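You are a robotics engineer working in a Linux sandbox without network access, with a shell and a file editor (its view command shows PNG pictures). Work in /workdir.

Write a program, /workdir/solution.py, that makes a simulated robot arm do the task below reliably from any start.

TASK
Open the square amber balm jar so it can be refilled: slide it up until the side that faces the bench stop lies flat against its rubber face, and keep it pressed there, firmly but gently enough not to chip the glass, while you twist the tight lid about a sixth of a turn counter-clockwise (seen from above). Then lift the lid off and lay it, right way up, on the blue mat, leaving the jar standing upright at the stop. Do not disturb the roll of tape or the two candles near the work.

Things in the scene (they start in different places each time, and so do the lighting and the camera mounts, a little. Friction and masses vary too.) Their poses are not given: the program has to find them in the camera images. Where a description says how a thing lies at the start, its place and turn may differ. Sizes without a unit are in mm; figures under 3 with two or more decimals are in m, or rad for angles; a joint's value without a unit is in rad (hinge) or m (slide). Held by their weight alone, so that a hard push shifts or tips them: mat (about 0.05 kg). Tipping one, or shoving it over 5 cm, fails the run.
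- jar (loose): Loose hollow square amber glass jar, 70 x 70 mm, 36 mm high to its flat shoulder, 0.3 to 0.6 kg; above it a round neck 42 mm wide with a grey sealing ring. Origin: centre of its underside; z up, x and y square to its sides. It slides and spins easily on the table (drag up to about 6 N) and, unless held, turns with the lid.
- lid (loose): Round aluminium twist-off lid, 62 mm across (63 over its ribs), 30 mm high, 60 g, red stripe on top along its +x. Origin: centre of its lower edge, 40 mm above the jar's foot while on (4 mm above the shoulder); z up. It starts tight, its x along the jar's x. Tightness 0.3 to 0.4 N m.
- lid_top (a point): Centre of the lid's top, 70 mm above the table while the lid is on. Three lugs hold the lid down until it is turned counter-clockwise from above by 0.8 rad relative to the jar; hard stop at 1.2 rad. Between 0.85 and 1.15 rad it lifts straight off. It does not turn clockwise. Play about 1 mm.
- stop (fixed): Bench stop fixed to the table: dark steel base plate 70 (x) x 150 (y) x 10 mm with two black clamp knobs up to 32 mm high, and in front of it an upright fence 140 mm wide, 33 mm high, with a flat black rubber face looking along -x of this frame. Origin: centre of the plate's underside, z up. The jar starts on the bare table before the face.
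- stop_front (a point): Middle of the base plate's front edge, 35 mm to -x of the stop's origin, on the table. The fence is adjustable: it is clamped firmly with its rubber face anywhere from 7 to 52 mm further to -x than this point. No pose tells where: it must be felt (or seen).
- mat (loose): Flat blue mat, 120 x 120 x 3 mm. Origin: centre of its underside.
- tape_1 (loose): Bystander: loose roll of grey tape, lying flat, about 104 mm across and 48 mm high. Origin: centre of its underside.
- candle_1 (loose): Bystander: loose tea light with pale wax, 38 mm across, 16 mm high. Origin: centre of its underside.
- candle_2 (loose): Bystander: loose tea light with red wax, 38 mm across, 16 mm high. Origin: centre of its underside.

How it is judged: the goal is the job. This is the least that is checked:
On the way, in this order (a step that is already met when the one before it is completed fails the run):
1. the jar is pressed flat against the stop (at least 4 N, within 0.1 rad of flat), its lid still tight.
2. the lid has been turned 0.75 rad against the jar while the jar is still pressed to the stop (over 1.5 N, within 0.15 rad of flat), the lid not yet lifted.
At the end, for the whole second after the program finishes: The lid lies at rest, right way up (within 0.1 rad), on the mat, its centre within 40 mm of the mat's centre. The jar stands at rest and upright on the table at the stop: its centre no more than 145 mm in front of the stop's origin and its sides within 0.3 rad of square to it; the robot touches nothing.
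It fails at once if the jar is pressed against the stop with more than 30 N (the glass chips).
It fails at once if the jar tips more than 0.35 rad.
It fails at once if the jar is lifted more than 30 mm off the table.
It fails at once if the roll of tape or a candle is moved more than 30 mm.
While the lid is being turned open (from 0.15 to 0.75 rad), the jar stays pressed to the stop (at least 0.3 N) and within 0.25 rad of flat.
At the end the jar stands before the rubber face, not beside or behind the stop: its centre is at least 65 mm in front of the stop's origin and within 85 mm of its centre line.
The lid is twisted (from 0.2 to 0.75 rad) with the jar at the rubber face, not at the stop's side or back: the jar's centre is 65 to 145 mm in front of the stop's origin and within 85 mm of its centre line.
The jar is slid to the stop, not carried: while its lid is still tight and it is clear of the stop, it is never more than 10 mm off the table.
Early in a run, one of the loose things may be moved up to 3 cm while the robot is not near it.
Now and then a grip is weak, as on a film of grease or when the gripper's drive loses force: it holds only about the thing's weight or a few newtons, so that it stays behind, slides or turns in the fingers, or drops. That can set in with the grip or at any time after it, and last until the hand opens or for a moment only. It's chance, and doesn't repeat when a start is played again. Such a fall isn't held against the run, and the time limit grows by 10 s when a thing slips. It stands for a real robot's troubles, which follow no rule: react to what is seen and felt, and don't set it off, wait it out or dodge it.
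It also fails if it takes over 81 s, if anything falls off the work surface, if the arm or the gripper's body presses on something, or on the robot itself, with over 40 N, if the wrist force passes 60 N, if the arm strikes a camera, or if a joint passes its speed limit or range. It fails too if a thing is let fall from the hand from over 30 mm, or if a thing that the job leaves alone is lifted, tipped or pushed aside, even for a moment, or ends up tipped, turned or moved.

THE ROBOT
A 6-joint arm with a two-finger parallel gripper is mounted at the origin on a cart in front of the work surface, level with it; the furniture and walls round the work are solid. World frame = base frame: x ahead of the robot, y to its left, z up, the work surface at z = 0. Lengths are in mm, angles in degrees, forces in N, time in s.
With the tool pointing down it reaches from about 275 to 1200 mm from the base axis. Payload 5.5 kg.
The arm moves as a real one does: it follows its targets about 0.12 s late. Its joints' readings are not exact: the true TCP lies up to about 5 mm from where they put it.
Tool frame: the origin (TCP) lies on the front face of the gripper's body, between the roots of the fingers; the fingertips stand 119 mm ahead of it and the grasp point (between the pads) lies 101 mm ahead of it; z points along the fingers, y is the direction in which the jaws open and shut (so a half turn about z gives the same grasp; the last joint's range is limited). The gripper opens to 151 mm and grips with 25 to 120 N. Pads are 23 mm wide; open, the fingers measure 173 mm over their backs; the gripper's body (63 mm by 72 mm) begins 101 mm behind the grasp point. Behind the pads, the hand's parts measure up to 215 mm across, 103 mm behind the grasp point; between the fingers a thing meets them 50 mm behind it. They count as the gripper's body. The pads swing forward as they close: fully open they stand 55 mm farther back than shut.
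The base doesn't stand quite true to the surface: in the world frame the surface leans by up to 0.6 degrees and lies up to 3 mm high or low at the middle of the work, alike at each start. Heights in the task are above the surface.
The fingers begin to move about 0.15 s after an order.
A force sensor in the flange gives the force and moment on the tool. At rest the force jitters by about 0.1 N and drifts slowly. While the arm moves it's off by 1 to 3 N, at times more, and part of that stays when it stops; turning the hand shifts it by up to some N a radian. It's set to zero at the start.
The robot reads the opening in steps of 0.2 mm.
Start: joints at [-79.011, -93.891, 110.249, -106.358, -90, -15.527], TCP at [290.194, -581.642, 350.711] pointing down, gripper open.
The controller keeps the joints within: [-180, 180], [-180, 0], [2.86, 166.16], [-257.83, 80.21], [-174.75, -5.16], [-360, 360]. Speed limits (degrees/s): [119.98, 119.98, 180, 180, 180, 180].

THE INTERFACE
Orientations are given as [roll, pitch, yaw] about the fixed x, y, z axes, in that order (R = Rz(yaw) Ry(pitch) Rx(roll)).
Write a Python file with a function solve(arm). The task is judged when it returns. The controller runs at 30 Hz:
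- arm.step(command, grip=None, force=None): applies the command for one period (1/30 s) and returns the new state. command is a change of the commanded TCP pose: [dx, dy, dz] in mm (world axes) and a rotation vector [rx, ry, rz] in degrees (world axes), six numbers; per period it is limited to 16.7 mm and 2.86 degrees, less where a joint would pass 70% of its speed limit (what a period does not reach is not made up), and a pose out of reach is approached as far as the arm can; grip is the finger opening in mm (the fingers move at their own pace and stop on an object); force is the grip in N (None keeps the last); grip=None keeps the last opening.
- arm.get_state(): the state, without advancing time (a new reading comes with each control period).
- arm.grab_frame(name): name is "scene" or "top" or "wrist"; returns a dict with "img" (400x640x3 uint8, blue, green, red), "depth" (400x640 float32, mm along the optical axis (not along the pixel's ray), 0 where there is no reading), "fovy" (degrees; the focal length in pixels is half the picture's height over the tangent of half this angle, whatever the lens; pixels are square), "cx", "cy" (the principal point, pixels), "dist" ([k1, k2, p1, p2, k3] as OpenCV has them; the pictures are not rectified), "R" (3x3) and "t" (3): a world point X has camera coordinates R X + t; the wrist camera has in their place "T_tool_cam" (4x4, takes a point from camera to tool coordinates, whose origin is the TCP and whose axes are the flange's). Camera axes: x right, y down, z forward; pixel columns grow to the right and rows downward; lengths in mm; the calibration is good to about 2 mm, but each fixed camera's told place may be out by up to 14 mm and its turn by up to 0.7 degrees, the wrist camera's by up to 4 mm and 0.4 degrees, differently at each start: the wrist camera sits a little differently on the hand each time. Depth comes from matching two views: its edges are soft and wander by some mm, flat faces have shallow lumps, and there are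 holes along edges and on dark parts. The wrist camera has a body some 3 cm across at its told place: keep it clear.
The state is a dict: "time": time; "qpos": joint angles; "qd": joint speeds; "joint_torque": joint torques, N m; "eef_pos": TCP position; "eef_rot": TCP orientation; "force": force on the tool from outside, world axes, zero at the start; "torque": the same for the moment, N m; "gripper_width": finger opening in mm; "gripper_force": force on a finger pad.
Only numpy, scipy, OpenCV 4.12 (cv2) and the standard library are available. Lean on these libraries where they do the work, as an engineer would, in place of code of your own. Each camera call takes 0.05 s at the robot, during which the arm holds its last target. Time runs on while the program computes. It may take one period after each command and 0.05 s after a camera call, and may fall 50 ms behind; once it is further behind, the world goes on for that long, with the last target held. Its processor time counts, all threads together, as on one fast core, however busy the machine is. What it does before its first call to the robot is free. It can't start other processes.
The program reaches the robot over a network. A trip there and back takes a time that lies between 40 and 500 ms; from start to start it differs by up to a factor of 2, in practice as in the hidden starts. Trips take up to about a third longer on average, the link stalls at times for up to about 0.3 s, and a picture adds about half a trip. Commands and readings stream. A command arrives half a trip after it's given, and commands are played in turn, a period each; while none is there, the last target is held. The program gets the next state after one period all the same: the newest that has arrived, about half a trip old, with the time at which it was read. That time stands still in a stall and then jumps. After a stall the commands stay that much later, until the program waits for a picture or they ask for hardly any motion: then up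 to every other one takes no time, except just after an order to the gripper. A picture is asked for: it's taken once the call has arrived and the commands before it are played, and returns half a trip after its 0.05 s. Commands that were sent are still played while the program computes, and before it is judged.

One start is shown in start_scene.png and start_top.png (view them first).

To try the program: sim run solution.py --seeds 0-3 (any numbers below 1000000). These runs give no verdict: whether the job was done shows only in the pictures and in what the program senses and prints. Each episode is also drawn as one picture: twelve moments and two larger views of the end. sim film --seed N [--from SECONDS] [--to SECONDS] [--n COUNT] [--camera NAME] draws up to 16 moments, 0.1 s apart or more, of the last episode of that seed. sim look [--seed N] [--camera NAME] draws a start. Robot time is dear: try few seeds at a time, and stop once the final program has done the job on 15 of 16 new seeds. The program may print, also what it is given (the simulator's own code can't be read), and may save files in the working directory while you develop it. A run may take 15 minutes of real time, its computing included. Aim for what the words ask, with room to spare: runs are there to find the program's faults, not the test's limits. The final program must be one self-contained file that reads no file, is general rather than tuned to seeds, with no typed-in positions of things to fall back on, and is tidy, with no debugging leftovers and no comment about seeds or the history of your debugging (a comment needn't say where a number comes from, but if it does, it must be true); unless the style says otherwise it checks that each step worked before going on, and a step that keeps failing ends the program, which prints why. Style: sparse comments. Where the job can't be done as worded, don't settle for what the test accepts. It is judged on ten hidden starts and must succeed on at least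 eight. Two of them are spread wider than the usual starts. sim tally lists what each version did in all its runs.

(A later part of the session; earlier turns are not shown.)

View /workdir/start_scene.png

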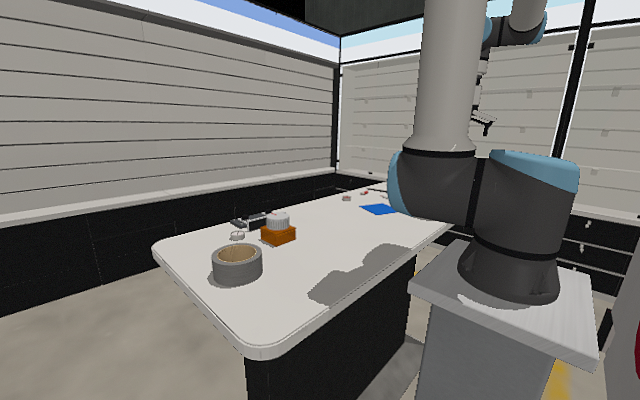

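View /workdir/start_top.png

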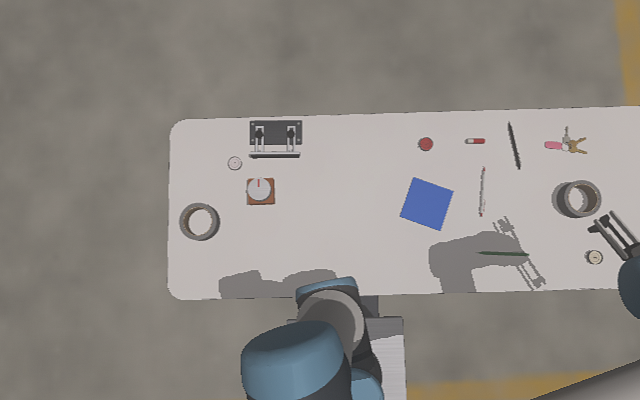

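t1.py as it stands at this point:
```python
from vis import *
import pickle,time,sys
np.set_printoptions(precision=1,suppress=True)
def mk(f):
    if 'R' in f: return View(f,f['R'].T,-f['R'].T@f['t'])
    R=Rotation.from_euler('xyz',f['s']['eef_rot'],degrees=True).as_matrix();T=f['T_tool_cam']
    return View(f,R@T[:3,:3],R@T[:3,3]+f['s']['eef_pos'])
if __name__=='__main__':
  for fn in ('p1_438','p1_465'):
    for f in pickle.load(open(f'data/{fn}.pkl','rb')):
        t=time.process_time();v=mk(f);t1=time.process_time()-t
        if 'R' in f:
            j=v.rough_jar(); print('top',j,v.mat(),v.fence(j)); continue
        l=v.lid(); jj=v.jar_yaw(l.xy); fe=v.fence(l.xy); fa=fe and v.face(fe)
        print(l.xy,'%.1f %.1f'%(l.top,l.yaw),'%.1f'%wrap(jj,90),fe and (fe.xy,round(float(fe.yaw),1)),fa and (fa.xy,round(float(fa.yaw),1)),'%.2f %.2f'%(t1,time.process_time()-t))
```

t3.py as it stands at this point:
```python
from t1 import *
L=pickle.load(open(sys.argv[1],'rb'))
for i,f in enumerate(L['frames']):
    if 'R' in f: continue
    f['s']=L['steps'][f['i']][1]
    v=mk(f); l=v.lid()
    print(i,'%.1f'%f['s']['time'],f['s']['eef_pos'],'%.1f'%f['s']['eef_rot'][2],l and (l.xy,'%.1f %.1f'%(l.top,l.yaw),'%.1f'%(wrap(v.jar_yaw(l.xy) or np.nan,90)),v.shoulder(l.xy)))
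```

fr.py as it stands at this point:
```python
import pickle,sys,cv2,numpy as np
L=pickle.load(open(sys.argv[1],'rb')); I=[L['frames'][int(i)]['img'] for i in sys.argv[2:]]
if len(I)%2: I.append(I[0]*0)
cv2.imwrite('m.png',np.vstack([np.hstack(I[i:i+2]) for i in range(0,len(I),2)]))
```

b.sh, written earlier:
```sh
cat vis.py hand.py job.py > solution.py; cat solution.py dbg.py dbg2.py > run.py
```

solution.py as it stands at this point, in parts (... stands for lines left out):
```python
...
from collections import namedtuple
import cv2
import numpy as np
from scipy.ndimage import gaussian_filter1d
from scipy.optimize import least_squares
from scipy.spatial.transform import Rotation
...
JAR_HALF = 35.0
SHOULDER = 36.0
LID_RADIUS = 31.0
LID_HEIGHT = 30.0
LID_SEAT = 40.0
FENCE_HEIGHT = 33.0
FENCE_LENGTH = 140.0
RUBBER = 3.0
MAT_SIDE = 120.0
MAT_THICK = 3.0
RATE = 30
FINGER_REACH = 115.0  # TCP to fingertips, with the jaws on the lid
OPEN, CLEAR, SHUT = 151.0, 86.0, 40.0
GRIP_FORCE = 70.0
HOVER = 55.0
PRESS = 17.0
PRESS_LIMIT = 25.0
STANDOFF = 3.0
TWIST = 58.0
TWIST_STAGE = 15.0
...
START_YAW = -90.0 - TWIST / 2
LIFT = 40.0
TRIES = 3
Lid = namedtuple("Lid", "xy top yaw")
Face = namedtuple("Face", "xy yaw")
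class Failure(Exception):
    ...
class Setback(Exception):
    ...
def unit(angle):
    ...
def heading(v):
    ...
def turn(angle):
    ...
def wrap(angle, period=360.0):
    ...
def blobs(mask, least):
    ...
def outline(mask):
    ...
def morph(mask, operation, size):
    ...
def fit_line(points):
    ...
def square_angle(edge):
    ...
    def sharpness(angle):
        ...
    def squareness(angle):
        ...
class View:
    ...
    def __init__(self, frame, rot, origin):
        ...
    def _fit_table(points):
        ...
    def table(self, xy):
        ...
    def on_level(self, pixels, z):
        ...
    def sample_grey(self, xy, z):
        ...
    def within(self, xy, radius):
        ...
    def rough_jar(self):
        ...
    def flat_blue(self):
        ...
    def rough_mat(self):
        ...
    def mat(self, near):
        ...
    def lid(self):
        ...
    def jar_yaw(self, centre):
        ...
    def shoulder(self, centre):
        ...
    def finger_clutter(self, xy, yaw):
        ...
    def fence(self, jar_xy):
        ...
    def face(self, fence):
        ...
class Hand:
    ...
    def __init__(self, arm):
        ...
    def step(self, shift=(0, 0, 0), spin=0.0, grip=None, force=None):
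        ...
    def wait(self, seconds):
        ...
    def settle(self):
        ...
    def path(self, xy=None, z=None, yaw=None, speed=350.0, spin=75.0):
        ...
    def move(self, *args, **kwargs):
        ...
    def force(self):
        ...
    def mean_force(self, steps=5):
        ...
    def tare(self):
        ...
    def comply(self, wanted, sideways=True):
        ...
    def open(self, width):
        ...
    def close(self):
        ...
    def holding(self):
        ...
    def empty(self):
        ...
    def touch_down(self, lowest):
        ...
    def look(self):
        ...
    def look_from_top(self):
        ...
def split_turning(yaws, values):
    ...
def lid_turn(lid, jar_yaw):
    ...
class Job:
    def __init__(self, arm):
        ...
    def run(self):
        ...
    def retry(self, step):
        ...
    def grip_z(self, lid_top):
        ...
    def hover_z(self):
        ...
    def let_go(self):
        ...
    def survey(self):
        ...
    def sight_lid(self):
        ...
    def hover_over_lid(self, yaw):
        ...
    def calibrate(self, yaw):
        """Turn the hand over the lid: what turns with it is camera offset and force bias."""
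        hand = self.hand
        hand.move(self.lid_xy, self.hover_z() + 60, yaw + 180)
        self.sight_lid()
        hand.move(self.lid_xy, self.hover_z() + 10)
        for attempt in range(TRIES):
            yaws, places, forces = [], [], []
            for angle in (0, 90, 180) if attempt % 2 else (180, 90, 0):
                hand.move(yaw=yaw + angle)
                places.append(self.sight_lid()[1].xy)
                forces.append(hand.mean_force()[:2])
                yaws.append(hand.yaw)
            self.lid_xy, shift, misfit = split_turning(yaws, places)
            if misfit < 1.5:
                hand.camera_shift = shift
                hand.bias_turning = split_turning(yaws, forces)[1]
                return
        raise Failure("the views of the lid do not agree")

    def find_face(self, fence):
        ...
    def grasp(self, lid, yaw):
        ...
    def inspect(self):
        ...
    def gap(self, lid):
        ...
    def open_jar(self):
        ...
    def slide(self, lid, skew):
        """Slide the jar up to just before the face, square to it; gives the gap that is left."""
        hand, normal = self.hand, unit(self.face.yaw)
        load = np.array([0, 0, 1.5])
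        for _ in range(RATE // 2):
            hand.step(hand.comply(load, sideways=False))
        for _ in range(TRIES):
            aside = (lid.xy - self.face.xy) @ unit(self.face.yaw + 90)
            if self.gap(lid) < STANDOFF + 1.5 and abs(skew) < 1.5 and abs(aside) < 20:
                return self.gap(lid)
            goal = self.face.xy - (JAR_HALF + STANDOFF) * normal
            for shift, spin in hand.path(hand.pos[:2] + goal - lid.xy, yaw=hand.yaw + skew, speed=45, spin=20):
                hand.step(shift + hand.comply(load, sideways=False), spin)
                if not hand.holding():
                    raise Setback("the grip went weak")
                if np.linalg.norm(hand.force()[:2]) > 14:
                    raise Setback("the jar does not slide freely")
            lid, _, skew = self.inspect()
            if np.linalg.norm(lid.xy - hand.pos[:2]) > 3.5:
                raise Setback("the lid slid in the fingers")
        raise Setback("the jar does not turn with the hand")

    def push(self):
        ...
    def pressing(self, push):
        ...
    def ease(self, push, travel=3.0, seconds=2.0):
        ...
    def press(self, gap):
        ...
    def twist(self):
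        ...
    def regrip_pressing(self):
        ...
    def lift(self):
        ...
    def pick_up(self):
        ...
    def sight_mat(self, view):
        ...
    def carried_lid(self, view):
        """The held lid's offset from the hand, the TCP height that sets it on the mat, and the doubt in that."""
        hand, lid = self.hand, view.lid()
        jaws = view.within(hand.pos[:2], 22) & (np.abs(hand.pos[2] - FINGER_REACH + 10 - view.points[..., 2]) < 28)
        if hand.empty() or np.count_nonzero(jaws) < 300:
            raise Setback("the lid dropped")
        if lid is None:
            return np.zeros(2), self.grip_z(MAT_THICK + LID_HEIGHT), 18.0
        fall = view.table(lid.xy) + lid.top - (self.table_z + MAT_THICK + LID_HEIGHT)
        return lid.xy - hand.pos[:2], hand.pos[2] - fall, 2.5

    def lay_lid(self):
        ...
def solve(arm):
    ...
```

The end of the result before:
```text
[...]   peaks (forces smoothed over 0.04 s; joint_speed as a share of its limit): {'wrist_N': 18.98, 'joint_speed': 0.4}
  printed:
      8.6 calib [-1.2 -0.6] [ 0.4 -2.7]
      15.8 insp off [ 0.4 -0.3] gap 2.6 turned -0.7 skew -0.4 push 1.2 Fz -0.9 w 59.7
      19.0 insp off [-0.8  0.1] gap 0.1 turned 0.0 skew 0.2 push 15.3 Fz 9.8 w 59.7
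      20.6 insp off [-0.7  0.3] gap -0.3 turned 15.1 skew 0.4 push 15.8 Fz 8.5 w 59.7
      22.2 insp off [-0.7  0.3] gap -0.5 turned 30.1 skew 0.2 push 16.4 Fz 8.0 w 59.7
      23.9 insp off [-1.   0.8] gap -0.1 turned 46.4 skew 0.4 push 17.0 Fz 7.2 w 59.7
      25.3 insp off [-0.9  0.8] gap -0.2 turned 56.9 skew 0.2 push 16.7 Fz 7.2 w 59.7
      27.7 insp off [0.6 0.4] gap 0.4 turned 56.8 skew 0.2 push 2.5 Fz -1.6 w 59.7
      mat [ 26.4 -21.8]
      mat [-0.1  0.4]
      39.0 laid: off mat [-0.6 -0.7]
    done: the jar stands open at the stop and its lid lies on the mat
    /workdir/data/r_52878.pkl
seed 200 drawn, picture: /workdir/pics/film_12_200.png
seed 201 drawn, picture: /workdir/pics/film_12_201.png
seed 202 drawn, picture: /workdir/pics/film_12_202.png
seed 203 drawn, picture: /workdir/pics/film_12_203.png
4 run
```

```bash
cd /workdir; cat > t4.py <<'E'
from t1 import *
import glob
for fn in sorted(glob.glob('data/r_*.pkl')):
    L=pickle.load(open(fn,'rb')); F=L['frames']
    v=mk(F[0]); j=v.rough_jar(); m=v.rough_mat(); fe=v.fence(j)
    for f in F[1:]: f['s']=L['steps'][f['i']][1]
    l=mk(F[1]).lid(); w=mk(F[-1]); l2=w.lid(); mm=l2 and w.mat(l2.xy); f2=mk(F[5]).fence(l.xy)
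    print(fn,'jar',l.xy-j,'fence',fe and f2 and f2.xy-fe.xy,'mat',None if mm is None else mm-m)
E
python3 t4.py
cat > ends.py <<'E'
import cv2,sys,numpy as np
I=[cv2.resize(cv2.imread(f)[675:],None,fx=.66,fy=.66,interpolation=cv2.INTER_AREA) for f in sys.argv[1:]]
if len(I)%2: I.append(I[0]*0)
cv2.imwrite('m.png',np.vstack([np.hstack(I[i:i+2]) for i in range(0,len(I),2)]))
E
python3 ends.py pics/film_12_20*.png
```

View /workdir/m.png

```text
data/r_12624.pkl jar [ 9.2 11.2] fence [ 8.6 13.9] mat [ 7.9 33.7]
data/r_20049.pkl jar [ 6.9 15.9] fence [-2.4 20.8] mat [-12.1   9.6]
data/r_20453.pkl jar [-9.  -1.3] fence [-10.    6.6] mat [-23.9  21.8]
data/r_28452.pkl jar [-1. -9.] fence [-2.3 -8.1] mat [-11.7 -27.6]
data/r_32178.pkl jar [ 3.1 -4. ] fence [ 5.4 -1. ] mat [-11.2   2.2]
data/r_52878.pkl jar [  3.4 -23.1] fence [  0.  -18.6] mat [ 25.4 -20.5]
data/r_59140.pkl jar [11.1 -8.2] fence [  6.6 -11.3] mat [  2.9 -38. ]
data/r_62417.pkl jar [  6.2 -17.2] fence None mat None
data/r_9449.pkl jar [3.  7.5] fence [-1.6  3.6] mat [26.5 -1.4]
```

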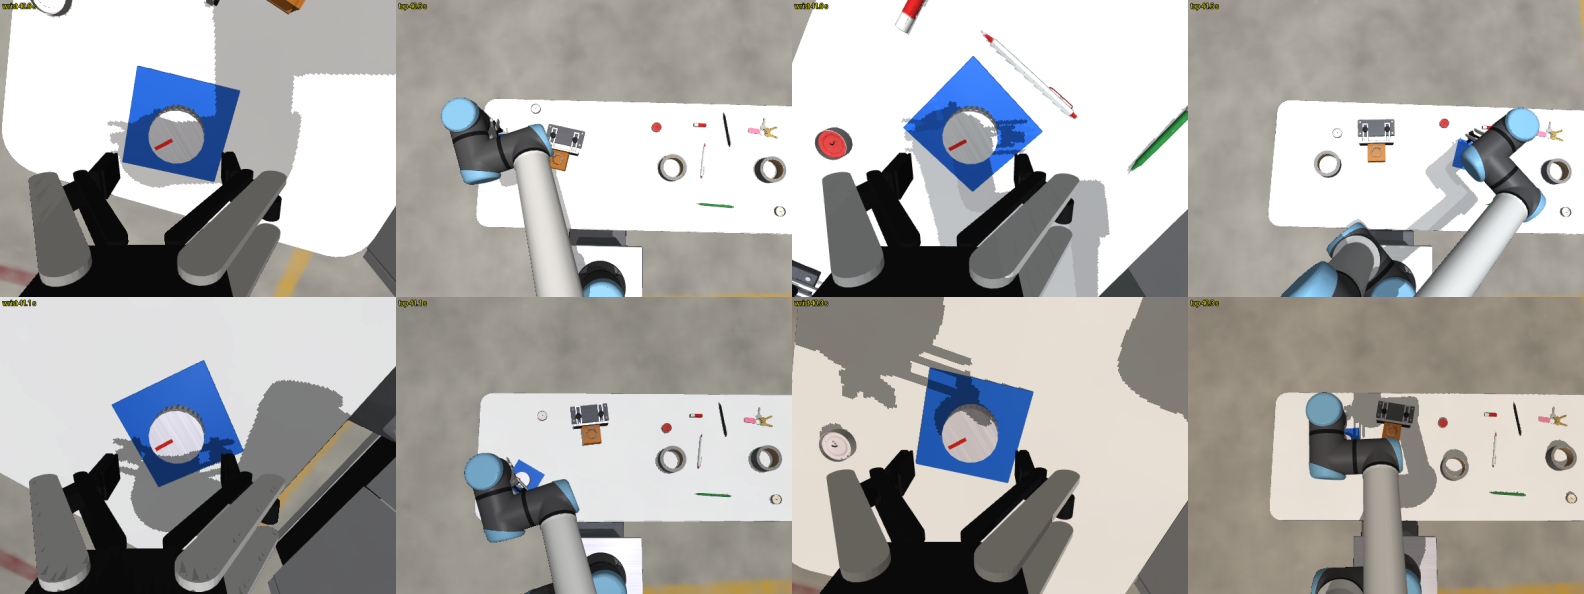

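```bash
cd /workdir; python3 - <<'E'
s=open('job.py').read()
s=s.replace('''        hand.move(self.lid_xy, self.hover_z() + 60, yaw + 180)
        self.sight_lid()
''','''        rough = self.lid_xy
        hand.move(rough, self.hover_z() + 60, yaw + 180)
        self.sight_lid()
        # The top camera's error at the jar is much the same at the mat.
        self.mat_xy = self.mat_xy + self.lid_xy - rough
''').replace("hand.pos[2] - fall, 2.5","hand.pos[2] - fall, 4.0")
s=s.replace('''the jar does not turn with the hand''','''the jar does not come square before the face''')
open('job.py','w').write(s)
E
sh b.sh; cat solution.py; sim run run.py --seeds 300-303 | grep -v insp
```

```text
"""Slide the balm jar to the bench stop, twist its lid off there and lay the lid on the mat.

Lengths are in mm, angles in degrees, forces in N. The hand always points straight down.
"""
from collections import namedtuple

import cv2
import numpy as np
from scipy.ndimage import gaussian_filter1d
from scipy.optimize import least_squares
from scipy.spatial.transform import Rotation

cv2.setNumThreads(1)

JAR_HALF = 35.0
SHOULDER = 36.0
LID_RADIUS = 31.0
LID_HEIGHT = 30.0
LID_SEAT = 40.0
FENCE_HEIGHT = 33.0
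FENCE_LENGTH = 140.0
RUBBER = 3.0
MAT_SIDE = 120.0
MAT_THICK = 3.0

RATE = 30
FINGER_REACH = 115.0  # TCP to fingertips, with the jaws on the lid
OPEN, CLEAR, SHUT = 151.0, 86.0, 40.0
GRIP_FORCE = 70.0
HOVER = 55.0
PRESS = 17.0
PRESS_LIMIT = 25.0
STANDOFF = 3.0
TWIST = 58.0
TWIST_STAGE = 15.0
# Hand yaw, from the push direction, at which the twist starts: the jaws then sweep evenly
# through that direction, so a pad always stands behind the lid.
START_YAW = -90.0 - TWIST / 2
LIFT = 40.0
TRIES = 3

Lid = namedtuple("Lid", "xy top yaw")
Face = namedtuple("Face", "xy yaw")


class Failure(Exception):
    """The job cannot go on."""


class Setback(Exception):
    """A step did not work, but may after letting go and gripping afresh."""


def unit(angle):
    return np.array([np.cos(np.radians(angle)), np.sin(np.radians(angle))])


def heading(v):
    return np.degrees(np.arctan2(v[1], v[0]))


def turn(angle):
    return np.column_stack([unit(angle), unit(angle + 90)])


def wrap(angle, period=360.0):
    return (angle + period / 2) % period - period / 2


def blobs(mask, least):
    count, labels, stats, _ = cv2.connectedComponentsWithStats(mask.astype(np.uint8))
    order = 1 + np.argsort(-stats[1:count, cv2.CC_STAT_AREA])
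    return [labels == i for i in order if stats[i, cv2.CC_STAT_AREA] >= least]


def outline(mask):
    contours, _ = cv2.findContours(mask.astype(np.uint8), cv2.RETR_EXTERNAL, cv2.CHAIN_APPROX_NONE)
    pixels = np.vstack(contours)[:, 0]
    return pixels[:, 1], pixels[:, 0]


def morph(mask, operation, size):
    return cv2.morphologyEx(mask.astype(np.uint8), operation, np.ones((size, size), np.uint8)) > 0


def fit_line(points):
    vx, vy, x, y = cv2.fitLine(points.astype(np.float32), cv2.DIST_HUBER, 0, 0.01, 0.001).ravel()
    return np.array([x, y], float), np.array([vx, vy], float)


def square_angle(edge):
    """The turn, modulo 90, at which outline points line up best along two square axes."""
    def sharpness(angle):
        across = edge @ unit(angle)
        counts = np.bincount(((across - across.min()) * 4).astype(int)).astype(float)
        return np.sum(gaussian_filter1d(np.pad(counts, 8), 2) ** 2)

    def squareness(angle):
        return sharpness(angle) + sharpness(angle + 90)

    coarse = max(np.arange(0, 90, 1.5), key=squareness)
    return max(coarse + np.arange(-1.4, 1.5, 0.2), key=squareness)


class View:
    """One picture, with each pixel's place in the world and its height above the table."""

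    _rays = {}

    def __init__(self, frame, rot, origin):
        self.rot, self.origin, self.dist = rot, origin, np.asarray(frame["dist"], float)
        rows, cols = frame["depth"].shape
        focal = rows / 2 / np.tan(np.radians(frame["fovy"] / 2))
        self.K = np.array([[focal, 0, frame["cx"]], [0, focal, frame["cy"]], [0, 0, 1]])
        key = self.K.tobytes()
        if key not in self._rays:
            grid = np.dstack(np.meshgrid(np.arange(cols), np.arange(rows))).astype(np.float32)
            flat = cv2.undistortPoints(grid.reshape(-1, 1, 2), self.K, self.dist)
            self._rays[key] = np.dstack([flat.reshape(rows, cols, 2), np.ones((rows, cols), np.float32)])
        self.rays = cv2.transform(self._rays[key], rot)
        depth = cv2.medianBlur(frame["depth"], 3)
        self.points = self.rays * depth[..., None] + origin.astype(np.float32)
        self.xy = self.points[..., :2]
        self.plane = self._fit_table(self.points[::4, ::4][depth[::4, ::4] > 0])
        self.height = np.where(depth > 0, self.points[..., 2] - self.table(self.xy), np.nan)

        image = frame["img"].astype(np.float32)
        white = np.median(image[::4, ::4][np.abs(self.height[::4, ::4]) < 3], axis=0)
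        self.grey = cv2.cvtColor(image, cv2.COLOR_BGR2GRAY)
        b, g, r = cv2.split(cv2.GaussianBlur(image, (3, 3), 0) / white + 0.04)
        self.red = (r > 1.45 * g) & (g - b < 0.15 * (r - b))
        self.amber = (r > 1.3 * b) & (r - b > 0.07) & (g - b > 0.15 * (r - b))
        self.blue = (b > 1.4 * r) & (b > 1.15 * g) & (b - r > 0.1)

    @staticmethod
    def _fit_table(points):
        points = points[np.abs(points[:, 2]) < 30].astype(float)
        if len(points) < 500:
            raise Failure("the table is not in view")
        design = np.column_stack([points[:, :2], np.ones(len(points))])
        plane = np.array([0, 0, np.median(points[:, 2])])
        for _ in range(5):
            error = np.abs(points[:, 2] - design @ plane)
            keep = error < 3 * np.median(error)
            plane = np.linalg.lstsq(design[keep], points[keep, 2], rcond=None)[0]
        return plane

    def table(self, xy):
        return xy[..., 0] * self.plane[0] + xy[..., 1] * self.plane[1] + self.plane[2]

    def on_level(self, pixels, z):
        rays = self.rays[pixels].astype(float)
        return self.origin[:2] + rays[:, :2] * ((z - self.origin[2]) / rays[:, 2:])

    def sample_grey(self, xy, z):
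        world = np.dstack([xy, np.full(xy.shape[:2], z)]).reshape(-1, 3)
        uv, _ = cv2.projectPoints((world - self.origin) @ self.rot, np.zeros(3), np.zeros(3), self.K, self.dist)
        return cv2.remap(self.grey, uv.reshape(xy.shape).astype(np.float32), None, cv2.INTER_LINEAR)

    def within(self, xy, radius):
        return (self.xy[..., 0] - xy[0]) ** 2 + (self.xy[..., 1] - xy[1]) ** 2 < radius ** 2

    def rough_jar(self):
        """The lid-high patch with the most amber round it."""
        best, most = None, 20
        for patch in blobs((self.height > 56) & (self.height < 90), 60):
            xy = self.xy[patch].mean(axis=0).astype(float)
            amber = np.count_nonzero(self.amber & self.within(xy, 55))
            if amber > most and np.ptp(self.xy[patch], axis=0).max() < 3 * LID_RADIUS:
                best, most = xy, amber
        return best

    def flat_blue(self):
        return morph(self.blue & ~(np.abs(self.height) > 20), cv2.MORPH_OPEN, 3)

    def rough_mat(self):
        """Centre of a blue patch of the mat's size."""
        for patch in blobs(self.flat_blue(), 300):
            z = self.table(np.median(self.xy[patch], axis=0)) + MAT_THICK
            xy, size, _ = cv2.minAreaRect(self.on_level(outline(patch), z).astype(np.float32))
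            if np.abs(np.array(size) - MAT_SIDE).max() < 20:
                return np.array(xy)
        return None

    def mat(self, near):
        """Centre of the mat, from those of its edges that nothing hides."""
        blue = self.flat_blue()
        bare = morph((np.abs(self.height) < 8) & ~morph(blue, cv2.MORPH_DILATE, 5), cv2.MORPH_OPEN, 3)
        edge = blue & ~morph(blue, cv2.MORPH_ERODE, 3) & morph(bare, cv2.MORPH_DILATE, 9)
        edge = self.on_level(edge, self.table(near) + MAT_THICK)
        edge = edge[np.linalg.norm(edge - near, axis=1) < 1.3 * MAT_SIDE]
        if len(edge) < 100:
            return None
        axes = turn(square_angle(edge - near))
        inside = self.on_level(blue, self.table(near) + MAT_THICK)
        inside = np.median(inside[np.linalg.norm(inside - near, axis=1) < 1.3 * MAT_SIDE], axis=0)
        centre = []
        for axis in axes.T:
            counts, bounds = np.histogram(edge @ axis, bins=inside @ axis + np.arange(-MAT_SIDE, MAT_SIDE, 2))
            if counts.max() < 25:
                return None
            side = bounds[counts.argmax()] + 1
            centre.append(side + np.sign(inside @ axis - side) * MAT_SIDE / 2)
        return axes @ centre

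    def lid(self):
        """The lid lying right way up: a flat disc with the red stripe on it."""
        for stripe in blobs(self.red & (self.height > 22) & (self.height < 135), 25):
            top = float(np.median(self.height[stripe]))
            spot = self.xy[stripe].mean(axis=0)
            z = self.table(spot) + top
            marks = self.on_level(stripe, z)
            middle, along = fit_line(marks)
            if not 12 < np.ptp(marks @ along) < 32 or np.std(marks @ [-along[1], along[0]]) > 2.5:
                continue
            level = morph((np.abs(self.height - top) < 5) & self.within(spot, 60), cv2.MORPH_CLOSE, 3)
            disc = next((d for d in blobs(level, 500) if (d & stripe).any()), None)
            if disc is None:
                continue
            rim = self.on_level(outline(disc), z)
            along *= np.sign(along @ (middle - rim.mean(axis=0)))
            fit = least_squares(lambda c: np.linalg.norm(rim - c, axis=1) - LID_RADIUS,
                                middle - 18 * along, loss="cauchy", f_scale=1.5)
            if np.mean(np.abs(fit.fun) < 3) > 0.4:
                along *= np.sign(along @ (middle - fit.x))
                return Lid(fit.x, float(np.nanmedian(self.height[disc])), heading(along))
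        return None

    def jar_yaw(self, centre):
        """The jar's turn modulo 90, from its amber outline."""
        amber = morph(self.amber, cv2.MORPH_OPEN, 3)
        if not amber.any():
            return None
        edge = self.on_level(outline(amber), self.table(centre) + SHOULDER) - centre
        edge = edge[(np.linalg.norm(edge, axis=1) > LID_RADIUS) & (np.linalg.norm(edge, axis=1) < 65)]
        return square_angle(edge) if len(edge) >= 60 else None

    def shoulder(self, centre):
        """Height of the amber top that shows round the neck or lid."""
        heights = self.height[self.amber & self.within(centre, 46) & ~self.within(centre, 26)]
        return float(np.nanmedian(heights)) if len(heights) >= 50 else None

    def finger_clutter(self, xy, yaw):
        """How many pixels stand where the open fingers would come down."""
        local = np.abs((self.xy[(self.height > 8) & (self.height < 80)] - xy) @ turn(yaw))
        return np.count_nonzero((local[:, 0] < 18) & (np.abs(local[:, 1] - 50) < 14))

    def fence(self, jar_xy):
        """Middle of the fence's top and the direction into it from the jar's side."""
        band = (self.height > 21) & (self.height < 42) & self.within(jar_xy, 330) & ~self.within(jar_xy, 52)
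        found = []
        for patch in blobs(morph(band, cv2.MORPH_CLOSE, 3), 60):
            points = self.xy[patch & band].astype(float)
            middle, along = fit_line(points)
            normal = np.array([-along[1], along[0]])
            normal *= np.sign(normal @ (middle - jar_xy))
            close = np.abs((points - middle) @ normal) < 12
            if close.mean() < 0.7:
                continue
            low, high = np.percentile((points[close] - middle) @ along, [0.5, 99.5])
            if abs(high - low - FENCE_LENGTH) < 22:
                found.append(Face(middle + along * (low + high) / 2, heading(normal)))
        return min(found, key=lambda f: np.linalg.norm(f.xy - jar_xy), default=None)

    def face(self, fence):
        """The rubber face, from the line on the fence's top where dark rubber meets light metal."""
        across, along = np.arange(-12, 9, 0.25), np.arange(-60, 61, 2.0)
        grid = fence.xy + np.dstack(np.meshgrid(across, along)) @ turn(fence.yaw).T
        grey = self.sample_grey(grid, self.table(fence.xy) + FENCE_HEIGHT)
        rise = np.gradient(cv2.GaussianBlur(np.log(grey + 30), (0, 0), 2, sigmaY=0.5), axis=1)
        edge = grid[np.arange(len(along)), rise.argmax(axis=1)]
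        middle, direction = fit_line(edge)
        yaw = fence.yaw + wrap(heading(direction) + 90 - fence.yaw, 180)
        normal = unit(yaw)
        if np.mean(np.abs((edge - middle) @ normal) < 1) < 0.7 or abs(yaw - fence.yaw) > 6:
            return None
        return Face(fence.xy + normal * ((middle - fence.xy) @ normal - RUBBER), yaw)


class Hand:
    """The arm as a hand with a commanded place and yaw, its camera and its force sense."""

    def __init__(self, arm):
        self.arm = arm
        self.state = arm.get_state()
        self.pos = np.array(self.state["eef_pos"], float)
        self.yaw = float(self.state["eef_rot"][2])
        self.camera_shift = np.zeros(2)
        self.bias_turning = np.zeros(2)
        self.bias_fixed = np.zeros(3)
        self.held_width = None

    def step(self, shift=(0, 0, 0), spin=0.0, grip=None, force=None):
        self.state = self.arm.step([*shift, 0, 0, spin], grip, force)
        self.pos = self.pos + shift
        self.yaw += spin

    def wait(self, seconds):
        for _ in range(round(seconds * RATE)):
            self.step()

    def settle(self):
        """Wait until the readings show the arm at rest where it was sent."""
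        self.wait(0.2)
        for _ in range(2 * RATE):
            if (np.linalg.norm(self.state["eef_pos"] - self.pos) < 2.5
                    and abs(wrap(self.state["eef_rot"][2] - self.yaw)) < 0.3
                    and np.abs(self.state["qd"]).max() < 0.5):
                return
            self.step()

    def path(self, xy=None, z=None, yaw=None, speed=350.0, spin=75.0):
        """The steps of a smooth straight move."""
        goal = np.array([*(self.pos[:2] if xy is None else xy), self.pos[2] if z is None else z])
        shift, angle = goal - self.pos, 0.0 if yaw is None else yaw - self.yaw
        cruise = RATE * max(np.linalg.norm(shift) / speed, abs(angle) / spin)
        ramp = np.hanning(int(np.clip(cruise, 4, 16)) + 2)[1:-1]
        shares = np.convolve(np.ones(int(cruise) + 1), ramp)
        return [(shift * share, angle * share) for share in shares / shares.sum()]

    def move(self, *args, **kwargs):
        for shift, spin in self.path(*args, **kwargs):
            self.step(shift, spin)

    def force(self):
        turning = turn(self.state["eef_rot"][2]) @ self.bias_turning
        return self.state["force"] - self.bias_fixed - [*turning, 0]

    def mean_force(self, steps=5):
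        readings = []
        for _ in range(steps):
            self.step()
            readings.append(self.force())
        return np.mean(readings, axis=0)

    def tare(self):
        self.bias_fixed = self.bias_fixed + self.mean_force()

    def comply(self, wanted, sideways=True):
        """One period's small shift that brings the force on the hand towards the wanted one."""
        speed = np.array([0.16 * sideways, 0.16 * sideways, 0.06]) * (self.force() - wanted)
        return speed * min(1.0, 2.5 / max(np.linalg.norm(speed), 1e-6)) / RATE

    def open(self, width):
        self.held_width = None
        self.step(grip=width)
        for _ in range(2 * RATE):
            if abs(self.state["gripper_width"] - width) < 2:
                return
            self.step()
        raise Failure("the gripper does not open")
< truncated lines 352-454 >
...at")
        fence = view.fence(self.lid_xy)
        for side in (-90, 90, 0):
            if fence is None:
                hand.move(self.lid_xy, self.hover_z() + 130, heading(self.lid_xy) + side)
                fence = hand.look().fence(self.lid_xy)
        if fence is None:
            raise Failure("the bench stop is not to be seen")
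        return fence

    def sight_lid(self):
        """Find the lid with the empty hand, widening the view if it does not show."""
        hand = self.hand
        xy, z, yaw = hand.pos[:2].copy(), hand.pos[2], hand.yaw
        about = yaw - np.copysign(180, yaw)
        for pose in (None, (xy, z + 70, yaw), (self.lid_xy, z + 140, yaw), (self.lid_xy, z + 140, about)):
            if pose:
                hand.step(grip=OPEN)
                hand.move(*pose)
            view = hand.look()
            lid = view.lid()
            if lid is not None:
                self.lid_xy, self.table_z = lid.xy, view.table(lid.xy)
                return view, lid
        raise Failure("the lid is not to be seen lying right way up")

    def hover_over_lid(self, yaw):
        for _ in range(TRIES):
            self.hand.step(grip=CLEAR + 15)
            self.hand.move(self.lid_xy, self.hover_z(), yaw)
            view, lid = self.sight_lid()
            if np.linalg.norm(self.hand.pos - [*lid.xy, self.hover_z()]) < 10:
                break
        return view, lid

    def calibrate(self, yaw):
        """Turn the hand over the lid: what turns with it is camera offset and force bias."""
        hand = self.hand
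        rough = self.lid_xy
        hand.move(rough, self.hover_z() + 60, yaw + 180)
        self.sight_lid()
        # The top camera's error at the jar is much the same at the mat.
        self.mat_xy = self.mat_xy + self.lid_xy - rough
        hand.move(self.lid_xy, self.hover_z() + 10)
        for attempt in range(TRIES):
            yaws, places, forces = [], [], []
            for angle in (0, 90, 180) if attempt % 2 else (180, 90, 0):
                hand.move(yaw=yaw + angle)
                places.append(self.sight_lid()[1].xy)
                forces.append(hand.mean_force()[:2])
                yaws.append(hand.yaw)
            self.lid_xy, shift, misfit = split_turning(yaws, places)
            if misfit < 1.5:
                hand.camera_shift = shift
                hand.bias_turning = split_turning(yaws, forces)[1]
                return
        raise Failure("the views of the lid do not agree")

    def find_face(self, fence):
        hand = self.hand
        for attempt in range(TRIES):
            yaw = fence.yaw - 90
            spot = fence.xy - (55 + 15 * attempt) * unit(fence.yaw) - 30 * unit(yaw)
            hand.move(spot, self.hover_z() + 60 + 30 * attempt, yaw)
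            view = hand.look()
            fence = view.fence(self.lid_xy) or fence
            self.face = view.face(fence)
            if self.face is not None:
                return
        raise Failure("the rubber face is not to be seen")

    def grasp(self, lid, yaw):
        hand = self.hand
        hand.step(grip=CLEAR)
        hand.move(lid.xy, yaw=yaw)
        hand.open(CLEAR)
        hand.move(z=self.grip_z(lid.top), speed=120)
        hand.settle()
        hand.tare()
        hand.close()

    def inspect(self):
        """The held lid, its turn against the jar, and the turn that would bring the jar flat."""
        for _ in range(TRIES):
            view = self.hand.look()
            lid = view.lid()
            jar_yaw = None if lid is None else view.jar_yaw(lid.xy)
            if jar_yaw is not None:
                self.lid_xy = lid.xy
                return lid, lid_turn(lid, jar_yaw), wrap(self.face.yaw - jar_yaw, 90)
        raise Setback("the lid and jar do not show between the fingers")

    def gap(self, lid):
        return (self.face.xy - lid.xy) @ unit(self.face.yaw) - JAR_HALF

    def open_jar(self):
        view, lid = self.hover_over_lid(self.face.yaw + START_YAW)
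        if self.lid_freed and abs(lid.top - LID_SEAT - LID_HEIGHT) > 5:
            return
        jar_yaw = view.jar_yaw(lid.xy)
        if jar_yaw is None:
            raise Setback("the jar does not show under the lid")
        turned, skew = lid_turn(lid, jar_yaw), wrap(self.face.yaw - jar_yaw, 90)
        self.grasp(lid, self.face.yaw + START_YAW + turned - skew)
        if turned < TWIST - 5 or abs(skew) > 6:
            gap = self.slide(lid, skew)
            try:
                self.press(gap)
                self.twist()
            finally:
                self.ease(0.0)
        self.lift()

    def slide(self, lid, skew):
        """Slide the jar up to just before the face, square to it; gives the gap that is left."""
        hand, normal = self.hand, unit(self.face.yaw)
        load = np.array([0, 0, 1.5])
        for _ in range(RATE // 2):
            hand.step(hand.comply(load, sideways=False))
        for _ in range(TRIES):
            aside = (lid.xy - self.face.xy) @ unit(self.face.yaw + 90)
            if self.gap(lid) < STANDOFF + 1.5 and abs(skew) < 1.5 and abs(aside) < 20:
                return self.gap(lid)
            goal = self.face.xy - (JAR_HALF + STANDOFF) * normal
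            for shift, spin in hand.path(hand.pos[:2] + goal - lid.xy, yaw=hand.yaw + skew, speed=45, spin=20):
                hand.step(shift + hand.comply(load, sideways=False), spin)
                if not hand.holding():
                    raise Setback("the grip went weak")
                if np.linalg.norm(hand.force()[:2]) > 14:
                    raise Setback("the jar does not slide freely")
            lid, _, skew = self.inspect()
            if np.linalg.norm(lid.xy - hand.pos[:2]) > 3.5:
                raise Setback("the lid slid in the fingers")
        raise Setback("the jar does not come square before the face")

    def push(self):
        return -self.hand.force()[:2] @ unit(self.face.yaw)

    def pressing(self, push):
        """The force on the hand for a push; the part that bears down keeps the jar from tipping."""
        return np.array([*(-push * unit(self.face.yaw)), 1.0 + 0.28 * push])

    def ease(self, push, travel=3.0, seconds=2.0):
        """Bring the push on the stop to a value, within a limited travel; tells if it got there."""
        hand, start = self.hand, self.hand.pos.copy()
        for _ in range(round(seconds * RATE)):
            if abs(self.push() - push) < 2:
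                return True
            if np.linalg.norm(hand.pos - start) > travel or (push > self.push() and not hand.holding()):
                return False
            hand.step(hand.comply(self.pressing(push)))
        return False

    def press(self, gap):
        if not self.ease(PRESS, travel=max(gap, 0) + 7, seconds=7):
            raise Setback(f"the push on the stop came to {self.push():.0f} N only")

    def twist(self):
        """Turn the lid in stages under a steady push, seeing after each that it followed."""
        hand = self.hand
        lid, turned, skew = self.inspect()
        regrips = 0
        for _ in range(10):
            if turned > TWIST - 3:
                return
            if abs(skew) > 4.5 or self.gap(lid) > 3:
                raise Setback("the jar is not flat against the stop")
            if np.linalg.norm(lid.xy - hand.pos[:2]) > 6:
                raise Setback("the lid slid in the fingers")
            lag, anchor = hand.yaw - turned, hand.pos.copy()
            for _, spin in hand.path(yaw=hand.yaw + min(TWIST_STAGE, TWIST - turned), spin=20):
                if not hand.holding():
                    break
                free = np.linalg.norm(hand.pos - anchor) < 1.2 or self.push() > PRESS
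                hand.step(hand.comply(self.pressing(PRESS)) * free, spin * (self.push() < PRESS_LIMIT))
            lid, turned, skew = self.inspect()
            if turned < TWIST - 3 and (hand.yaw - turned > lag + 4 or not hand.holding()):
                if turned < 6 or regrips == 2:
                    raise Setback("the lid does not turn with the hand")
                regrips += 1
                self.regrip_pressing()
                lid, turned, skew = self.inspect()
        raise Setback("the lid does not turn far enough")

    def regrip_pressing(self):
        """Part and shut the jaws while the rear pad keeps the jar against the stop."""
        hand, normal = self.hand, unit(self.face.yaw)
        print(f"{hand.state['time']:.1f} s: the grip slipped in the twist; gripping afresh under pressure")
        light, touch = PRESS / 2, 2 * LID_RADIUS
        # Going no deeper than the full push took keeps the force safe should the jaws snap back.
        deepest = hand.pos[:2] @ normal
        self.ease(light)
        jaw = unit(self.face.yaw + wrap(hand.yaw + 90 - self.face.yaw, 180))
        widths = touch + 12 * np.hanning(round(2.5 * RATE))
        hand.step(grip=touch)
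        for width, change in zip(widths[1:], np.diff(widths)):
            # The pads draw back up as they part.
            follow = np.array([*(jaw * change / 2), -0.26 * change])
            deepest += follow[:2] @ normal
            give = hand.comply(self.pressing(light))
            free = (hand.pos + follow)[:2] @ normal < deepest or self.push() > light
            hand.step(follow + give * free, grip=width)
        hand.close()
        self.press(0.0)

    def lift(self):
        """Lift the lid off, first a little way to see that the jar stays behind."""
        hand = self.hand
        seated, turned, skew = self.inspect()
        if abs(turned - TWIST) > 7 or abs(skew) > 12:
            raise Setback(f"the lid is turned by {turned:.0f} degrees and the jar is {-skew:.0f} off square")
        if not hand.holding():
            raise Setback("the grip went weak")
        self.lid_freed = True
        start = hand.pos[2]
        for rise, speed in ((12, 25), (LIFT, 50)):
            hand.move(z=start + rise, speed=speed)
            view = hand.look()
            lid, shoulder = view.lid(), view.shoulder(seated.xy)
            if hand.empty():
                raise Setback("the lid did not come up with the hand")
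            risen = rise if lid is None else lid.top - seated.top
            jar_rose = shoulder is not None and shoulder > SHOULDER + 7
            if jar_rose or risen < rise - 5 or not hand.holding():
                hand.move(z=hand.pos[2] - max(risen - 6, 0), speed=40)
                raise Setback("the jar came up with the lid" if jar_rose else "the lid slipped as it was lifted")
        jar_yaw = view.jar_yaw(seated.xy)
        if jar_yaw is not None and abs(wrap(jar_yaw - self.face.yaw, 90)) > 15:
            raise Failure("the open jar does not stand square to the stop")

    def pick_up(self):
        """Take up a lid that was lost or mislaid, and raise it to carrying height."""
        hand = self.hand
        self.sight_lid()
        view, lid = self.hover_over_lid(hand.yaw)
        turns = (0, 30, -30, 60, -60, 90)
        self.grasp(lid, hand.yaw + min(turns, key=lambda a: view.finger_clutter(lid.xy, hand.yaw + a) // 20))
        hand.move(z=self.grip_z(LID_SEAT + LID_HEIGHT) + LIFT, speed=80)

    def sight_mat(self, view):
        mat_xy = view.mat(self.mat_xy)
        if mat_xy is not None:
            self.mat_xy = mat_xy
        self.table_z = view.table(self.mat_xy)

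    def carried_lid(self, view):
        """The held lid's offset from the hand, the TCP height that sets it on the mat, and the doubt in that."""
        hand, lid = self.hand, view.lid()
        jaws = view.within(hand.pos[:2], 22) & (np.abs(hand.pos[2] - FINGER_REACH + 10 - view.points[..., 2]) < 28)
        if hand.empty() or np.count_nonzero(jaws) < 300:
            raise Setback("the lid dropped")
        if lid is None:
            return np.zeros(2), self.grip_z(MAT_THICK + LID_HEIGHT), 18.0
        fall = view.table(lid.xy) + lid.top - (self.table_z + MAT_THICK + LID_HEIGHT)
        return lid.xy - hand.pos[:2], hand.pos[2] - fall, 4.0

    def lay_lid(self):
        hand = self.hand
        if hand.held_width is None:
            self.pick_up()
        # Stop short, so that the camera sees the mat past the lid.
        for shift, spin in hand.path(self.mat_xy - 45 * unit(hand.yaw), speed=200):
            hand.step(shift, spin)
            if hand.holding():
                self.lid_xy = np.array(hand.state["eef_pos"][:2])
            if hand.empty():
                raise Setback("the lid dropped")
        view = hand.look()
        self.sight_mat(view)
        offset, rest, _ = self.carried_lid(view)
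        hand.move(self.mat_xy - offset, speed=150)
        hand.move(z=rest + 25, speed=120)
        _, rest, doubt = self.carried_lid(hand.look())
        hand.move(z=rest + doubt, speed=50)
        hand.touch_down(rest - 3)
        self.let_go()
        view, lid = self.sight_lid()
        self.sight_mat(view)
        if np.linalg.norm(lid.xy - self.mat_xy) > 25 or abs(lid.top - MAT_THICK - LID_HEIGHT) > 4:
            raise Setback("the lid does not lie in the middle of the mat")


def solve(arm):
    try:
        Job(arm).run()
        print("done: the jar stands open at the stop and its lid lies on the mat")
    except Failure as failure:
        print(f"stopped: {failure}")
seed 300: ran (39.14 s, 0.13 s of it while the program computed)
  peaks (forces smoothed over 0.04 s; joint_speed as a share of its limit): {'wrist_N': 19.02, 'joint_speed': 0.4}
  printed:
      8.2 calib [-1.1 -3. ] [ 1.3 -0.3]
      mat [-11.2  16.6]
      mat [-1.7  0.8]
      37.8 laid: off mat [ 0.8 -0.8]
    done: the jar stands open at the stop and its lid lies on the mat
    /workdir/data/r_56382.pkl
seed 301: ran (12.93 s, 0.07 s of it while the program computed)
  peaks (forces smoothed over 0.04 s; joint_speed as a share of its limit): {'wrist_N': 2.96, 'joint_speed': 0.41}
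  printed:
    stopped: the lid is not to be seen lying right way up
    /workdir/data/r_54641.pkl
seed 302: ran (42.37 s, 0.12 s of it while the program computed)
  peaks (forces smoothed over 0.04 s; joint_speed as a share of its limit): {'wrist_N': 18.37, 'joint_speed': 0.41}
  printed:
      8.7 calib [-4.1 -0.7] [0.7 1.1]
      mat [-16.9 -13.3]
      mat [-2.  -0.4]
      41.0 laid: off mat [1.7 0.7]
    done: the jar stands open at the stop and its lid lies on the mat
    /workdir/data/r_23978.pkl
seed 303: ran (41.34 s, 0.12 s of it while the program computed)
  peaks (forces smoothed over 0.04 s; joint_speed as a share of its limit): {'wrist_N': 18.99, 'joint_speed': 0.4}
  printed:
      8.4 calib [ 2.5 -2.7] [4.9 2. ]
      mat [18.4 17. ]
      mat [-0.4 -0.6]
      40.0 laid: off mat [0.7 0.7]
    done: the jar stands open at the stop and its lid lies on the mat
    /workdir/data/r_48818.pkl
seed 300 drawn, picture: /workdir/pics/film_16_300.png
seed 301 drawn, picture: /workdir/pics/film_16_301.png
seed 302 drawn, picture: /workdir/pics/film_16_302.png
seed 303 drawn, picture: /workdir/pics/film_16_303.png
4 run
```

```bash
cd /workdir; python3 t3.py data/r_54641.pkl; python3 fr.py data/r_54641.pkl 0 1 2 3 4 5; cat > t5.py <<'E'
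from t1 import *
import glob
for fn in sorted(glob.glob('data/r_*.pkl')):
    L=pickle.load(open(fn,'rb')); F=L['frames']
    for f in F[1:5:2]:
        f['s']=L['steps'][f['i']][1]; v=mk(f)
        im=cv2.GaussianBlur(f['img'].astype('float32'),(3,3),0); white=np.median(im[np.abs(v.height)<3],0)
        top=morph((abs(v.height-70)<4)&v.within(f['s']['eef_pos'],70),cv2.MORPH_ERODE,7); c=im[top]/white+.04
        q=c[:,2]/c[:,1]; s=c[q>np.percentile(q,97.5)].mean(0)
        sh=morph((abs(v.height-36)<3)&v.within(v.xy[top].mean(0),48),cv2.MORPH_ERODE,3); a=np.median(im[sh]/white+.04,0)
        np.set_printoptions(precision=2)
        print(fn,white.round(),'lid',np.median(c,0),'stripe',s,'r/g %.2f hue %.2f'%(s[2]/s[1],(s[1]-s[0])/(s[2]-s[0])),'amber',a,'r/b %.2f hue %.2f'%(a[2]/a[0],(a[1]-a[0])/(a[2]-a[0])))
E
python3 t5.py
```

View /workdir/m.png

```text
1 2.9 [ 439.8 -189.5  276. ] 76.5 None
2 3.9 [ 439.8 -189.5  346. ] 76.5 None
3 4.8 [ 439.8 -189.5  416. ] 76.5 (array([ 438.6, -175.9]), '69.9 -4.6', '-4.7', 35.57873462538158)
4 6.3 [ 438.7 -175.9  222. ] 76.5 None
5 7.3 [ 438.7 -175.9  292. ] 76.5 None
6 8.2 [ 438.7 -175.9  362. ] 76.5 None
7 11.6 [ 438.6 -175.9  362. ] -103.5 None
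data/r_12624.pkl [159. 158. 160.] lid [0.72 0.71 0.72] stripe [0.25 0.26 0.75] r/g 2.82 hue 0.02 amber [0.34 0.57 0.85] r/b 2.47 hue 0.46
data/r_12624.pkl [153. 152. 155.] lid [0.71 0.7  0.71] stripe [0.24 0.25 0.74] r/g 3.01 hue 0.02 amber [0.3  0.53 0.81] r/b 2.69 hue 0.45
data/r_20049.pkl [151. 152. 153.] lid [0.67 0.66 0.67] stripe [0.35 0.37 0.9 ] r/g 2.43 hue 0.03 amber [0.48 0.67 0.9 ] r/b 1.88 hue 0.45
data/r_20049.pkl [156. 156. 157.] lid [0.62 0.62 0.61] stripe [0.19 0.2  0.57] r/g 2.91 hue 0.02 amber [0.43 0.62 0.86] r/b 1.99 hue 0.45
data/r_20453.pkl [142. 143. 145.] lid [1.12 1.08 1.09] stripe [0.41 0.42 0.98] r/g 2.36 hue 0.01 amber [0.34 0.54 0.81] r/b 2.38 hue 0.43
data/r_20453.pkl [133. 134. 136.] lid [1.06 1.02 1.03] stripe [0.31 0.32 0.92] r/g 2.90 hue 0.02 amber [0.25 0.44 0.72] r/b 2.89 hue 0.41
data/r_23978.pkl [135. 132. 131.] lid [0.75 0.77 0.81] stripe [0.39 0.41 0.84] r/g 2.02 hue 0.05 amber [0.49 0.71 1.  ] r/b 2.04 hue 0.43
data/r_23978.pkl [128. 125. 125.] lid [0.73 0.74 0.79] stripe [0.37 0.39 0.81] r/g 2.11 hue 0.04 amber [0.47 0.69 0.99] r/b 2.12 hue 0.44
data/r_28452.pkl [145. 146. 149.] lid [0.75 0.75 0.74] stripe [0.24 0.25 0.71] r/g 2.82 hue 0.02 amber [0.45 0.67 0.93] r/b 2.06 hue 0.47
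data/r_28452.pkl [143. 145. 147.] lid [0.73 0.72 0.72] stripe [0.22 0.23 0.69] r/g 3.05 hue 0.02 amber [0.39 0.62 0.88] r/b 2.23 hue 0.46
data/r_32178.pkl [155. 155. 156.] lid [0.93 0.92 0.91] stripe [0.26 0.27 0.71] r/g 2.66 hue 0.02 amber [0.29 0.51 0.77] r/b 2.65 hue 0.45
data/r_32178.pkl [159. 158. 160.] lid [1.   0.99 0.98] stripe [0.32 0.33 0.9 ] r/g 2.73 hue 0.02 amber [0.33 0.55 0.81] r/b 2.49 hue 0.46
data/r_48818.pkl [132. 132. 133.] lid [1.03 1.02 1.03] stripe [0.35 0.36 0.97] r/g 2.67 hue 0.02 amber [0.25 0.45 0.74] r/b 2.92 hue 0.41
data/r_48818.pkl [123. 123. 124.] lid [1.11 1.11 1.11] stripe [0.36 0.37 1.06] r/g 2.84 hue 0.02 amber [0.29 0.5  0.79] r/b 2.75 hue 0.42
data/r_52878.pkl [167. 170. 173.] lid [0.98 0.96 0.97] stripe [0.46 0.46 0.91] r/g 1.98 hue 0.01 amber [0.38 0.49 0.69] r/b 1.81 hue 0.36
data/r_52878.pkl [157. 160. 163.] lid [1.01 0.98 0.99] stripe [0.44 0.44 0.92] r/g 2.09 hue 0.01 amber [0.37 0.49 0.7 ] r/b 1.86 hue 0.36
data/r_54641.pkl [139. 141. 144.] lid [0.93 0.92 0.93] stripe [0.66 0.66 0.92] r/g 1.40 hue 0.01 amber [0.55 0.61 0.75] r/b 1.37 hue 0.30
data/r_54641.pkl [138. 139. 143.] lid [0.93 0.93 0.93] stripe [0.57 0.57 0.92] r/g 1.60 hue 0.01 amber [0.48 0.55 0.72] r/b 1.50 hue 0.32
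data/r_56382.pkl [147. 149. 150.] lid [0.89 0.89 0.92] stripe [0.4  0.41 0.78] r/g 1.88 hue 0.02 amber [0.39 0.51 0.71] r/b 1.83 hue 0.38
data/r_56382.pkl [133. 136. 137.] lid [0.93 0.93 0.93] stripe [0.52 0.53 0.93] r/g 1.76 hue 0.02 amber [0.37 0.49 0.69] r/b 1.85 hue 0.37
data/r_59140.pkl [146. 147. 150.] lid [1.   0.97 0.96] stripe [0.34 0.35 0.88] r/g 2.55 hue 0.01 amber [0.23 0.42 0.68] r/b 2.89 hue 0.41
data/r_59140.pkl [138. 139. 142.] lid [0.83 0.8  0.84] stripe [0.21 0.22 0.66] r/g 3.06 hue 0.01 amber [0.21 0.39 0.66] r/b 3.09 hue 0.40
data/r_62417.pkl [152. 156. 162.] lid [0.93 0.95 0.93] stripe [0.44 0.46 0.94] r/g 2.06 hue 0.03 amber [0.41 0.55 0.76] r/b 1.86 hue 0.40
data/r_62417.pkl [146. 149. 155.] lid [0.92 0.93 0.91] stripe [0.39 0.4  0.91] r/g 2.24 hue 0.02 amber [0.42 0.55 0.74] r/b 1.75 hue 0.39
data/r_9449.pkl [120. 119. 121.] lid [0.92 0.92 0.91] stripe [0.49 0.5  0.97] r/g 1.96 hue 0.01 amber [0.46 0.64 0.93] r/b 2.03 hue 0.38
data/r_9449.pkl [149. 148. 150.] lid [0.66 0.66 0.66] stripe [0.31 0.32 0.6 ] r/g 1.88 hue 0.02 amber [0.34 0.48 0.71] r/b 2.10 hue 0.39
```

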